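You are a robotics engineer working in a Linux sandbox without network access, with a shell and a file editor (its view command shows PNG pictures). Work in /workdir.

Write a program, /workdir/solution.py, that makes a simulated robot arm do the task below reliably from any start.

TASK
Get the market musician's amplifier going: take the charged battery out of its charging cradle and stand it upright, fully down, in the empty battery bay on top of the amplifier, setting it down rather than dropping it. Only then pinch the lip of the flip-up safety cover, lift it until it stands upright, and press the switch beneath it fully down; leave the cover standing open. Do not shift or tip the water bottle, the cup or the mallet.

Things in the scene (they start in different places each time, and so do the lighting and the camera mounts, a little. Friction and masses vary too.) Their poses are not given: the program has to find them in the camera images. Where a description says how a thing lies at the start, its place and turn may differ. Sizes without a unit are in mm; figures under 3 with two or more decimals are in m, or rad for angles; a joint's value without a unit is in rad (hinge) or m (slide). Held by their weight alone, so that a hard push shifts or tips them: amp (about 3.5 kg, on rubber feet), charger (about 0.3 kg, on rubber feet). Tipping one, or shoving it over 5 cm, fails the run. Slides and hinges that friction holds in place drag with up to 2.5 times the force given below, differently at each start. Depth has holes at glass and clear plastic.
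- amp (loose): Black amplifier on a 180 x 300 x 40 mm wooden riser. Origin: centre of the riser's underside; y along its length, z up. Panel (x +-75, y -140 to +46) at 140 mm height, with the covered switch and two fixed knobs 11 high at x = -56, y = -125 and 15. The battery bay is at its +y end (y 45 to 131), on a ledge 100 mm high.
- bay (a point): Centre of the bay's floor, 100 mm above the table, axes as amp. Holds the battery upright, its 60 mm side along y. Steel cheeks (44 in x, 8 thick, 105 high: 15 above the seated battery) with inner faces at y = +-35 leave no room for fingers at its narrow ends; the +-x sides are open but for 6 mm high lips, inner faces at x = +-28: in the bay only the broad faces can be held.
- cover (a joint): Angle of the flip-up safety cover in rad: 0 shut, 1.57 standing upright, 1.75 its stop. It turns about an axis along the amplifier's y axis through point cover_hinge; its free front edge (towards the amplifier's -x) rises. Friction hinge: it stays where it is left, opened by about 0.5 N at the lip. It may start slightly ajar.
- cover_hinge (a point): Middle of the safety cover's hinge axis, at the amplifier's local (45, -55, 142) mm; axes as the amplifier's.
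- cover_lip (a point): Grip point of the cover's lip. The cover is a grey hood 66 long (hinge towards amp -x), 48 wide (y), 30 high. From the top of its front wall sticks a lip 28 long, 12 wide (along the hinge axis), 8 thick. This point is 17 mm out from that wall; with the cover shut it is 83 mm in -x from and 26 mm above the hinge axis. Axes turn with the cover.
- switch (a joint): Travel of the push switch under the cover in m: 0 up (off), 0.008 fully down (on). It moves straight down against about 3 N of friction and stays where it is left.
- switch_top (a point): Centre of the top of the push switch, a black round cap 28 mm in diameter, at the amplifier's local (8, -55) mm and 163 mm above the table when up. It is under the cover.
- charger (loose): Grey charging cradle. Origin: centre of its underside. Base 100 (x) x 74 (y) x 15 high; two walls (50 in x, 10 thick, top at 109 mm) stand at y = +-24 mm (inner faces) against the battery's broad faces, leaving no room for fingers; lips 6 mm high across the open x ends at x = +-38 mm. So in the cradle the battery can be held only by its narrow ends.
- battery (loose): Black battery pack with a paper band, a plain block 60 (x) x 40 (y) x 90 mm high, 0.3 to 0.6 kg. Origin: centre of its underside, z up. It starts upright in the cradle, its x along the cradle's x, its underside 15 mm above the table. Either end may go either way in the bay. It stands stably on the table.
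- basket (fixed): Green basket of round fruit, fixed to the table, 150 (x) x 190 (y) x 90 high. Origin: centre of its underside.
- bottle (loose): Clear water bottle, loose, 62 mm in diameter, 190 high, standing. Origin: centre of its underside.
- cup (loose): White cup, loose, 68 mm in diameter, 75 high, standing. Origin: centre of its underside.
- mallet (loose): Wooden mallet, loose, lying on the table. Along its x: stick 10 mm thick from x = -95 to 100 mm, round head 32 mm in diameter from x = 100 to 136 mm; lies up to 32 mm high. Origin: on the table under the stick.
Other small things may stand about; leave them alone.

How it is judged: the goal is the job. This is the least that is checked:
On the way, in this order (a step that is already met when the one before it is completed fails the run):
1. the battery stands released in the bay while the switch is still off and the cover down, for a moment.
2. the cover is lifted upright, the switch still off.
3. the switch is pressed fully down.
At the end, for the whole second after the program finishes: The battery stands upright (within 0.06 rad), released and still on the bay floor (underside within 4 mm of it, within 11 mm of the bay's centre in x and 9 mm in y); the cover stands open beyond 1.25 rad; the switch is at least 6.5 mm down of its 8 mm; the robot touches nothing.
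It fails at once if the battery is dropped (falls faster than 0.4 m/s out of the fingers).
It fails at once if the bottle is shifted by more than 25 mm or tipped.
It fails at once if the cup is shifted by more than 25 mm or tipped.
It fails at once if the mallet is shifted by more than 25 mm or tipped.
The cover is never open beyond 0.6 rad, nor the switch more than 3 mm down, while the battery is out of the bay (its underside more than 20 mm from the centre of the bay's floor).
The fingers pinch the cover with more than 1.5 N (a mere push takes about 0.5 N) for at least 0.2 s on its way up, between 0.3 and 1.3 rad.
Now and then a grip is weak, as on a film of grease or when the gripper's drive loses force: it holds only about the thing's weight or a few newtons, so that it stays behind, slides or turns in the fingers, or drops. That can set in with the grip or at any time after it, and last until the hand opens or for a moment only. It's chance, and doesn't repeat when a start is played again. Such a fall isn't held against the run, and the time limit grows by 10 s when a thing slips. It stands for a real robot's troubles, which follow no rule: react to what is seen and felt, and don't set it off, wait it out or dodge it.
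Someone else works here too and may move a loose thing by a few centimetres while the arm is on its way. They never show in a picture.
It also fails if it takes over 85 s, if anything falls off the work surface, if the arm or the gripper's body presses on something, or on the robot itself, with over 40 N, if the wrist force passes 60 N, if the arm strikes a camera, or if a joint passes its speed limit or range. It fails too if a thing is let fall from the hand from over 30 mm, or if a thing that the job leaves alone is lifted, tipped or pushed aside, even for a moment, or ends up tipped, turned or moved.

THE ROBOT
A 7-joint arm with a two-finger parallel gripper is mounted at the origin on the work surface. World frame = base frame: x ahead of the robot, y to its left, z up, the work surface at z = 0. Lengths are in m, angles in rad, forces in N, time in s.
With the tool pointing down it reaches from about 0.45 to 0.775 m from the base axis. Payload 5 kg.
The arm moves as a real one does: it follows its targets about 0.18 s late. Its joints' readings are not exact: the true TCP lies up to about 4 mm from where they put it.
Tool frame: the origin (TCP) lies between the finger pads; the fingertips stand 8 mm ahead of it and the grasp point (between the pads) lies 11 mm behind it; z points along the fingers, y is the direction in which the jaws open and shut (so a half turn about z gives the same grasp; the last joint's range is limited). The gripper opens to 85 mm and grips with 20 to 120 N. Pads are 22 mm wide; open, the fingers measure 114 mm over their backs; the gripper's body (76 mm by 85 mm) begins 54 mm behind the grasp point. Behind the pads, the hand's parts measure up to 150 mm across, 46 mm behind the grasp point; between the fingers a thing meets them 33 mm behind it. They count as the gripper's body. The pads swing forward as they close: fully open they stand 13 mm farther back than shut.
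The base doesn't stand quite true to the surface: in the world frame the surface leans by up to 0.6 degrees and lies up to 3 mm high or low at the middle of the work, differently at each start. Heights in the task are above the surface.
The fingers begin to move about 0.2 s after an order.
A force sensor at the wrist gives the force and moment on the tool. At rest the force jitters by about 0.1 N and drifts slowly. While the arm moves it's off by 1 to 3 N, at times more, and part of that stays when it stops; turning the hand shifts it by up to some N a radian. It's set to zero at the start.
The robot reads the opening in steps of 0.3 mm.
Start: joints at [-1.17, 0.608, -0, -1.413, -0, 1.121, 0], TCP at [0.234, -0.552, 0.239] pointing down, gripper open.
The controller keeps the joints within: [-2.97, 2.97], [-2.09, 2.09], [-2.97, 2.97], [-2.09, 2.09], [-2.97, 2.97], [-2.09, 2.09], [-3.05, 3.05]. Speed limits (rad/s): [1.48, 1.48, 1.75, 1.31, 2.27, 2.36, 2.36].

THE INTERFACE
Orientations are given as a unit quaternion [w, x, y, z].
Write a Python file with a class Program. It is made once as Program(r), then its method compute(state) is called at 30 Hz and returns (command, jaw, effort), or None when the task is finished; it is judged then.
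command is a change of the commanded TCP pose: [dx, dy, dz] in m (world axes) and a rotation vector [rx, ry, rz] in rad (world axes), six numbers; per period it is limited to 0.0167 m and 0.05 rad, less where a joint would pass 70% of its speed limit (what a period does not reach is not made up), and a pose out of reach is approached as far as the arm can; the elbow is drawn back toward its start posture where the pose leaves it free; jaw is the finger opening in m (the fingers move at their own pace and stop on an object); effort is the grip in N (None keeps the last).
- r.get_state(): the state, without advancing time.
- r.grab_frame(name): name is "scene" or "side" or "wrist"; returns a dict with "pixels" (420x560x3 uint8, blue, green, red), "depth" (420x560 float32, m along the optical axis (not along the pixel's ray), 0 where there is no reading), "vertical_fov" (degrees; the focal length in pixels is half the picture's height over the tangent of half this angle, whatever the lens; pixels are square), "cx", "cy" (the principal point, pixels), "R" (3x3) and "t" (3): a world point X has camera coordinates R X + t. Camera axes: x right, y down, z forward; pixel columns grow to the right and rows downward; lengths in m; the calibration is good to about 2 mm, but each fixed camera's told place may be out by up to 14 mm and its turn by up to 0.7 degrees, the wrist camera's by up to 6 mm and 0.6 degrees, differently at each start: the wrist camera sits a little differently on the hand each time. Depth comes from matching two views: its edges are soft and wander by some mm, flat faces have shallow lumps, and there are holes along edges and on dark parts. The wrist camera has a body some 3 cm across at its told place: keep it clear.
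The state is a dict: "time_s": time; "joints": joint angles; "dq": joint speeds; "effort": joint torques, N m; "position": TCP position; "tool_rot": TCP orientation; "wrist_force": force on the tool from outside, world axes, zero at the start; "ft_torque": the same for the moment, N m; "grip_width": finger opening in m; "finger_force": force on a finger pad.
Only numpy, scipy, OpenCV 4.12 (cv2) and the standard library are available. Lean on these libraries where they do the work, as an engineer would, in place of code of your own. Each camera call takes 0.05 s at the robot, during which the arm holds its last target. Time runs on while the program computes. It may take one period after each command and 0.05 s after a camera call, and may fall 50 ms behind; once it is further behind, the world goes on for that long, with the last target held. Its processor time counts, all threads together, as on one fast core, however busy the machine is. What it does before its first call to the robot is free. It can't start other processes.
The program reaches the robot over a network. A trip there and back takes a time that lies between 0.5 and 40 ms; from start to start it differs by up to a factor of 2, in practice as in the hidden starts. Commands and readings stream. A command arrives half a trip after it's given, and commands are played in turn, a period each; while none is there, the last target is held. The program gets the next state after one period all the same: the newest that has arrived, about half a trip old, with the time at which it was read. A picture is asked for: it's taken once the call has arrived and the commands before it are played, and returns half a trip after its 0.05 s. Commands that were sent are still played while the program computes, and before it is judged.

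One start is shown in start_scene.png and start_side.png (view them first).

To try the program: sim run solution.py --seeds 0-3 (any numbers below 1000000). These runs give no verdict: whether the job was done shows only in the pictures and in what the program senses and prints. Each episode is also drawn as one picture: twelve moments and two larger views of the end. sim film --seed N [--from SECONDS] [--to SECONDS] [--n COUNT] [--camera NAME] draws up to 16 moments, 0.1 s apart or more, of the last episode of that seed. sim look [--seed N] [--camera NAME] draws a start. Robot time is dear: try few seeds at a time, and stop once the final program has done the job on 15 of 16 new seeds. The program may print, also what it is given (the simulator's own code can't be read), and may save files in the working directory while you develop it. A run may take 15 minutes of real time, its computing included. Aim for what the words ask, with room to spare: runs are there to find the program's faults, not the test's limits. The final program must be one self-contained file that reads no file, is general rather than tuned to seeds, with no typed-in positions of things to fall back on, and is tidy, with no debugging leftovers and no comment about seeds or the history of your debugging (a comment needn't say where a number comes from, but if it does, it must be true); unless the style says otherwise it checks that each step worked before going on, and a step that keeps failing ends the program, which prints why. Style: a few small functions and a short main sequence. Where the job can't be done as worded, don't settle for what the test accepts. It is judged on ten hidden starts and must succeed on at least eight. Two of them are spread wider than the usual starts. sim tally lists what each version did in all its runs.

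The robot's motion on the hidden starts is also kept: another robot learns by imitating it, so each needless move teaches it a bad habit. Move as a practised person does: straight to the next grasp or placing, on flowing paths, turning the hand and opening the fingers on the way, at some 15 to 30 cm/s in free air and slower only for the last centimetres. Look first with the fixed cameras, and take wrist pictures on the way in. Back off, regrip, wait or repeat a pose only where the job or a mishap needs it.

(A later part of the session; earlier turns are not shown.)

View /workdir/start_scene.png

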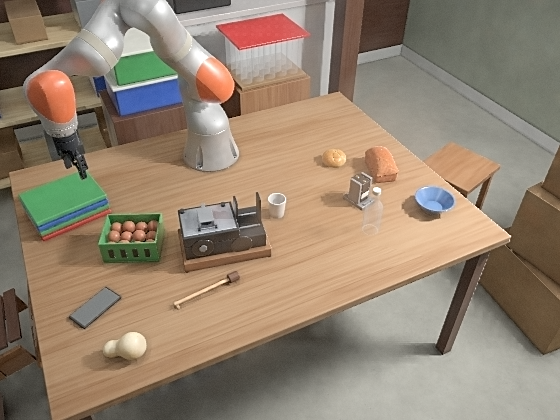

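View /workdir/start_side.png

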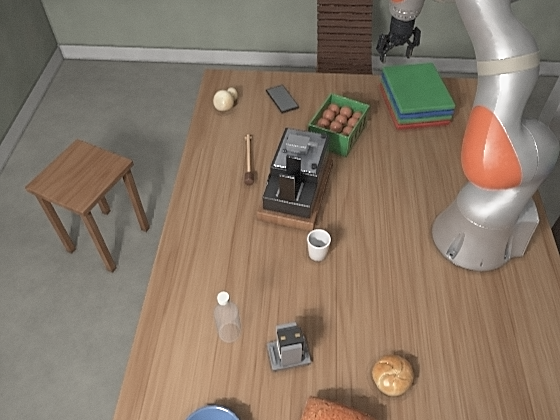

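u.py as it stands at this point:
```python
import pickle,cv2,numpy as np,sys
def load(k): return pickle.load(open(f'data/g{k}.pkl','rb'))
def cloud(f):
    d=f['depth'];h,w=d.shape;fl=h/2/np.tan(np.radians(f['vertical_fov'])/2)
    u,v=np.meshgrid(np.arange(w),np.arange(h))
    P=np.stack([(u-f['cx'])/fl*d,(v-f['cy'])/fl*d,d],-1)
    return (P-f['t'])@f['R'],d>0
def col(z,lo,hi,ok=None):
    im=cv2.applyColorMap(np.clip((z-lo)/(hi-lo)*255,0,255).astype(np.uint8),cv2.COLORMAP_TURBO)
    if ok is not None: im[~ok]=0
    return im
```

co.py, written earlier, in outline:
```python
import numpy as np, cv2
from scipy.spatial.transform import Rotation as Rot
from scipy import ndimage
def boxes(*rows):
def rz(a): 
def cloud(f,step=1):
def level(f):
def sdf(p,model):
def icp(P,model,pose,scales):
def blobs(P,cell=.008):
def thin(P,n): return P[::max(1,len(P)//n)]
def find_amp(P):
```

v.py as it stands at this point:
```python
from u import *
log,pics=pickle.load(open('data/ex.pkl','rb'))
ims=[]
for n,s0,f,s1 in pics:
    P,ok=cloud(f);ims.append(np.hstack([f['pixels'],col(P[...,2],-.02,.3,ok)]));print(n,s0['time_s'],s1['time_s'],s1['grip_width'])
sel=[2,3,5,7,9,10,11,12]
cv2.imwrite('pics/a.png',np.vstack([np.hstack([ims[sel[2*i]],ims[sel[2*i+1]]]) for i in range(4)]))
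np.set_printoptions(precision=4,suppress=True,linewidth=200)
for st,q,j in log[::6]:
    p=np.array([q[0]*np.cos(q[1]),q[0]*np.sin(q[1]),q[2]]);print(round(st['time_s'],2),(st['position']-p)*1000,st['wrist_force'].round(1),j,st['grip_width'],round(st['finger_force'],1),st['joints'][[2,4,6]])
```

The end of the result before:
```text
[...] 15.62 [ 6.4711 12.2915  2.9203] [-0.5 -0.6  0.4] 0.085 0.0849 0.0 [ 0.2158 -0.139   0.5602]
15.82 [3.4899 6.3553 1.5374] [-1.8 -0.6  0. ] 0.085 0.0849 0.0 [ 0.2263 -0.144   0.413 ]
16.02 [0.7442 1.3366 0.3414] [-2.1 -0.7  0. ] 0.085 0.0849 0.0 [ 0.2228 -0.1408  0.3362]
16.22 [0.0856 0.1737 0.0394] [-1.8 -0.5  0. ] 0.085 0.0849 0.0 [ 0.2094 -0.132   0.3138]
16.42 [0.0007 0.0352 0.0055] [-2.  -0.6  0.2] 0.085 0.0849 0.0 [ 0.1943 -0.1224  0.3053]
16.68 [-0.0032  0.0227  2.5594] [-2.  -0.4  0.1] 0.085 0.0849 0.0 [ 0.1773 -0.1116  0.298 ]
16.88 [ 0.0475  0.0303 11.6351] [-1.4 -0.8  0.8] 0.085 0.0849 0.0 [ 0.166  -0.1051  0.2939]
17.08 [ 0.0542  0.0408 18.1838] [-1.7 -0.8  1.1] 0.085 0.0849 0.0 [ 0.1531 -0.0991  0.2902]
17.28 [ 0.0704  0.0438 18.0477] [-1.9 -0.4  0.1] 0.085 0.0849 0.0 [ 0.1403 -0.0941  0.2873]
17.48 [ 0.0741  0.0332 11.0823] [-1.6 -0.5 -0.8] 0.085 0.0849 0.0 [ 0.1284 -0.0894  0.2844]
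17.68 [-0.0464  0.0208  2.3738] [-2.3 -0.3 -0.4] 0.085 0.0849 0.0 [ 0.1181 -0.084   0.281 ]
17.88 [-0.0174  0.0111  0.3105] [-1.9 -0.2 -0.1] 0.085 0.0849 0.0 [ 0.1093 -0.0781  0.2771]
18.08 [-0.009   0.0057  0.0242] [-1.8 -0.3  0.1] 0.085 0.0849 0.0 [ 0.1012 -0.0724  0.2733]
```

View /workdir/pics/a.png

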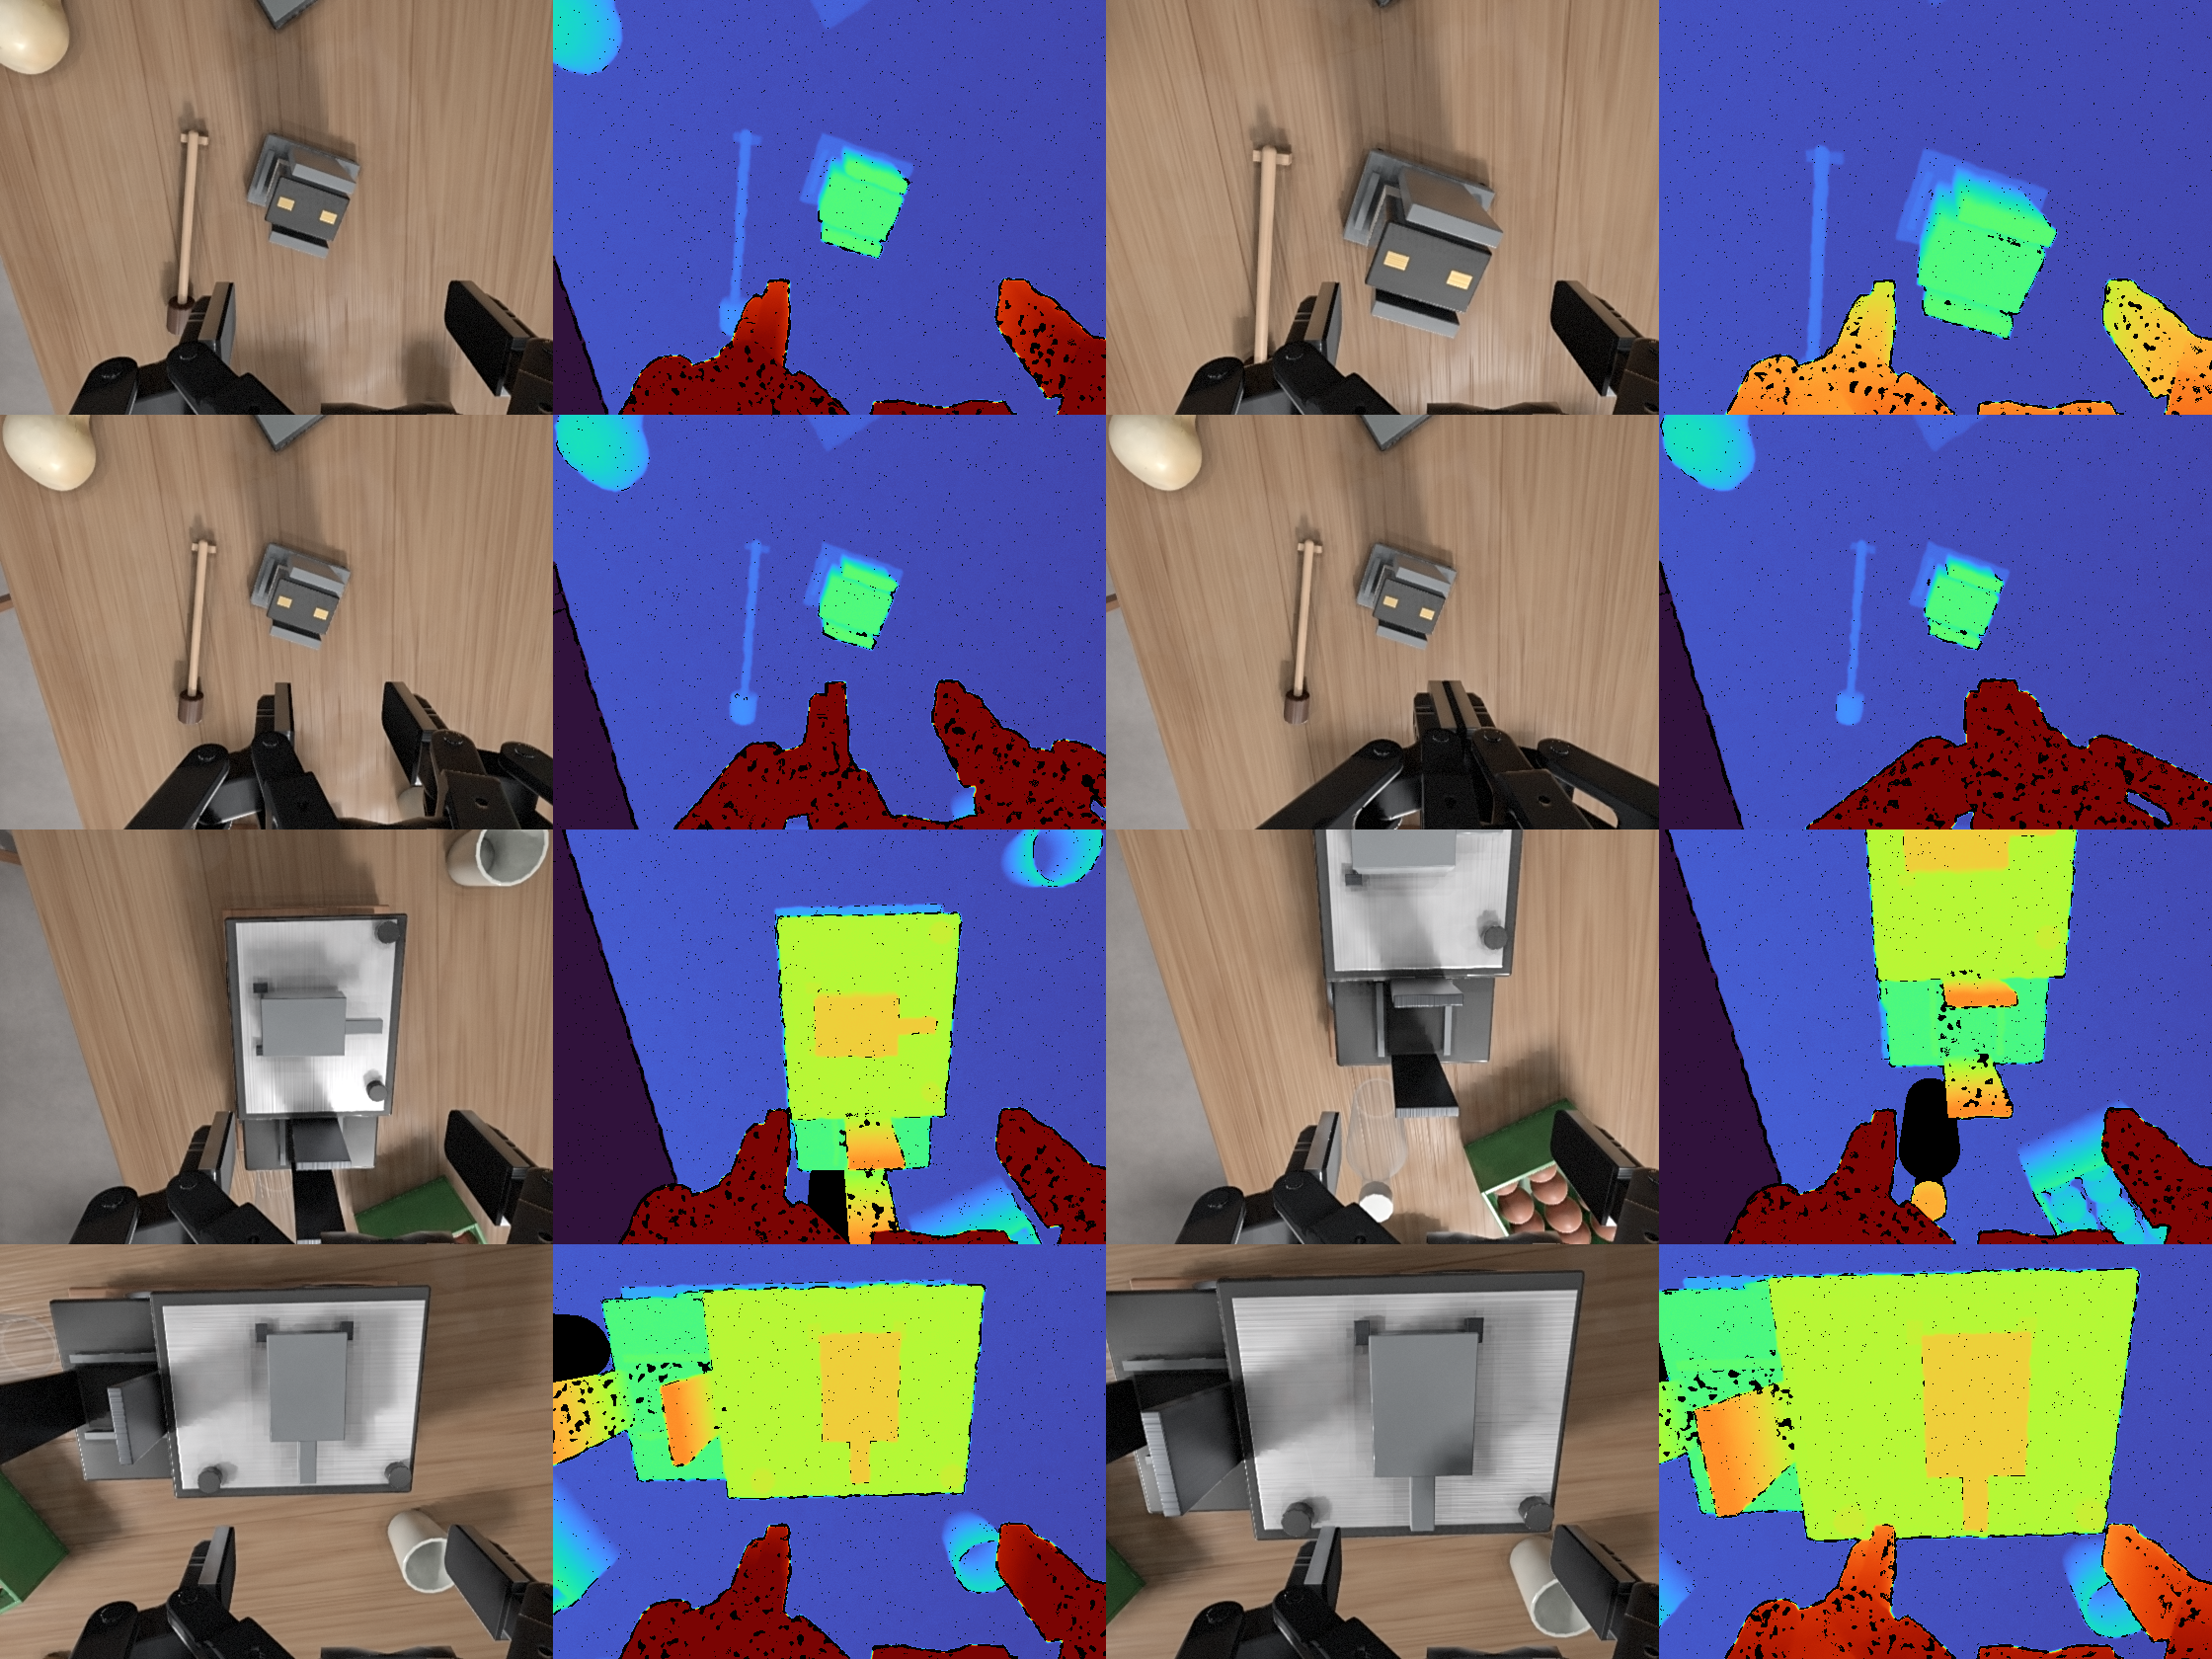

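```bash
cd /workdir; cat > v.py <<'E'
from u import *
import co
from scipy.spatial.transform import Rotation as Rot
np.set_printoptions(precision=4,suppress=True,linewidth=200)
log,pics=pickle.load(open('data/ex.pkl','rb'))
for n,s0,f,s1 in pics:
    P,ok=cloud(f);T=P[ok&(abs(P[...,2])<.012)][::7];A=np.c_[T[:,:2]-T[:,:2].mean(0),np.ones(len(T))];c=np.linalg.lstsq(A,T[:,2],rcond=None)[0]
    Rt=Rot.from_quat(s1['tool_rot'],scalar_first=True).as_matrix()
    print(n,c,np.std(A@c-T[:,2]),Rt.T@(-f['R'].T@f['t']-s1['position']))
ims=[]
for i in(9,10,11,12):
    f=pics[i][2];P,ok=cloud(f);P=P[ok]
    N=P[(np.linalg.norm(P[:,:2]-[.663,.117],axis=1)<.2)&(P[:,2]>.02)&(P[:,2]<.21)]
    pose,_=co.icp(co.thin(N,3000),co.AMP,[.663,.117,0,-.118],[.01,.01,.005,.005,.003,.003,.003,.003,.002,.002]);print(pose)
    p=(P-pose[:3])@co.rz(pose[3])
    for nm,m in(('panel',(abs(p[:,0])<.07)&(p[:,1]<-.09)&(p[:,1]>-.13)|(abs(p[:,0])<.07)&(p[:,1]<.03)&(p[:,1]>-.02)),('cover',(abs(p[:,0]-.01)<.025)&(abs(p[:,1]+.055)<.02)),('bay',(abs(p[:,0])<.02)&(abs(p[:,1]-.088)<.02)),('ledge',(abs(abs(p[:,0])-.05)<.01)&(abs(p[:,1]-.088)<.02))):
        if m.sum():print('  ',nm,np.median(p[m,2]))
    p=p[np.argsort(p[:,2])];p=p[p[:,2]<.215]
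    H=np.full((220,340),-1.);a=((p[:,0]+.11)/.001).astype(int);b=((p[:,1]+.17)/.001).astype(int);m=(a>=0)&(a<220)&(b>=0)&(b<340);H[a[m],b[m]]=p[m,2]
    im=cv2.resize(col(H,.02,.22,H>-1),None,fx=3,fy=3,interpolation=0)
    for c,h in zip(*co.AMP): cv2.rectangle(im,(int((c[1]-h[1]+.17)*3000),int((c[0]-h[0]+.11)*3000)),(int((c[1]+h[1]+.17)*3000),int((c[0]+h[0]+.11)*3000)),(255,255,255))
    ims.append(im)
cv2.imwrite('pics/a.png',np.vstack([np.hstack(ims[:2]),np.hstack(ims[2:])]))
ims=[]
for k in range(12):
    d=load(k);f=d['wrist'];im=cv2.resize(f['pixels'][260:,170:550],None,fx=1.7,fy=1.7,interpolation=cv2.INTER_CUBIC);ims.append(im)
cv2.imwrite('pics/b.png',np.vstack([np.hstack(ims[i*3:i*3+3]) for i in range(4)]))
ims=[]
for k in range(4):
    d=load(k);f=d['wrist'];s=d['state'];P,ok=cloud(f);Rt=Rot.from_quat(s['tool_rot'],scalar_first=True).as_matrix();p=(P[ok]-s['position'])@Rt
    p=p[(p[:,2]<.02)&(p[:,2]>-.06)];r=[]
    for (a,b,c) in((1,2,0),(1,0,2)):
        im=np.zeros((400,800,3),np.uint8);u=(p[:,a]*5000+400).astype(int);v=(p[:,b]*5000+300-100*(b==0)).astype(int);m=(u>=0)&(u<800)&(v>=0)&(v<400)
        im[v[m],u[m]]=col(p[m,c][:,None],-.04,.02)[:,0]
        for x in(-42.7,42.7):cv2.line(im,(int(400+x*5),0),(int(400+x*5),400),(255,255,255))
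        for y in((-5,-42) if b==2 else(-31,-9)):cv2.line(im,(0,300+y*5),(800,300+y*5),(255,255,255))
        r.append(im)
    ims.append(np.hstack(r))
cv2.imwrite('pics/c.png',np.vstack(ims))
E
python3 v.py
```

View /workdir/pics/a.png

View /workdir/pics/b.png

View /workdir/pics/c.png

```text
start [0.0054 0.0039 0.0059] 0.0008252597070240343 [ 0.078  -0.0223 -0.135 ]
moving [ 0.0107 -0.0003  0.0065] 0.0008800341505229582 [ 0.0808 -0.0194 -0.1349]
c25 [ 0.0109 -0.0003  0.0065] 0.0008682624179634682 [ 0.0779 -0.0223 -0.135 ]
c15 [0.0111 0.     0.0063] 0.0007610866378558091 [ 0.078  -0.0223 -0.135 ]
jaw [ 0.0109 -0.0003  0.0066] 0.0009808380015055259 [ 0.078  -0.0223 -0.135 ]
jaw [ 0.0108 -0.0003  0.0066] 0.0009917642870430714 [ 0.078  -0.0223 -0.135 ]
jaw [ 0.0108 -0.0004  0.0067] 0.0009728786901573955 [ 0.0779 -0.0223 -0.135 ]
jaw [ 0.0108 -0.0004  0.0066] 0.0009449025945028611 [ 0.0779 -0.0223 -0.135 ]
moving [0.0135 0.0019 0.0079] 0.0010841386877648484 [ 0.0805 -0.0232 -0.1349]
a [0.0133 0.0019 0.0079] 0.0011111670392757633 [ 0.078  -0.0223 -0.135 ]
bay [0.0134 0.0039 0.0082] 0.001101585621084937 [ 0.0779 -0.0223 -0.135 ]
cover [0.005  0.0107 0.0077] 0.0008160303568013077 [ 0.078  -0.0223 -0.135 ]
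cover [0.0049 0.011  0.0078] 0.0007776431310249238 [ 0.078  -0.0223 -0.135 ]
[ 0.663   0.1176  0.     -0.0973]
   panel 0.14966078902262114
   cover 0.18236785234818484
   bay 0.14874205313869088
   ledge 0.10950886757613981
[ 0.6669  0.1181  0.     -0.0678]
   panel 0.1501866301154744
   cover 0.1820936239909908
   bay 0.3667705035490818
   ledge 0.34131353085278365
[ 0.661   0.1139  0.     -0.0872]
   panel 0.15085567398258184
   cover 0.18157051913180014
   bay 0.11180046096051452
   ledge 0.11038557852479686
[ 0.662   0.1136  0.     -0.106 ]
   panel 0.15009539438599756
   cover 0.18140769246899183
   bay 0.11125785317681745
   ledge 0.11034110951757262
```

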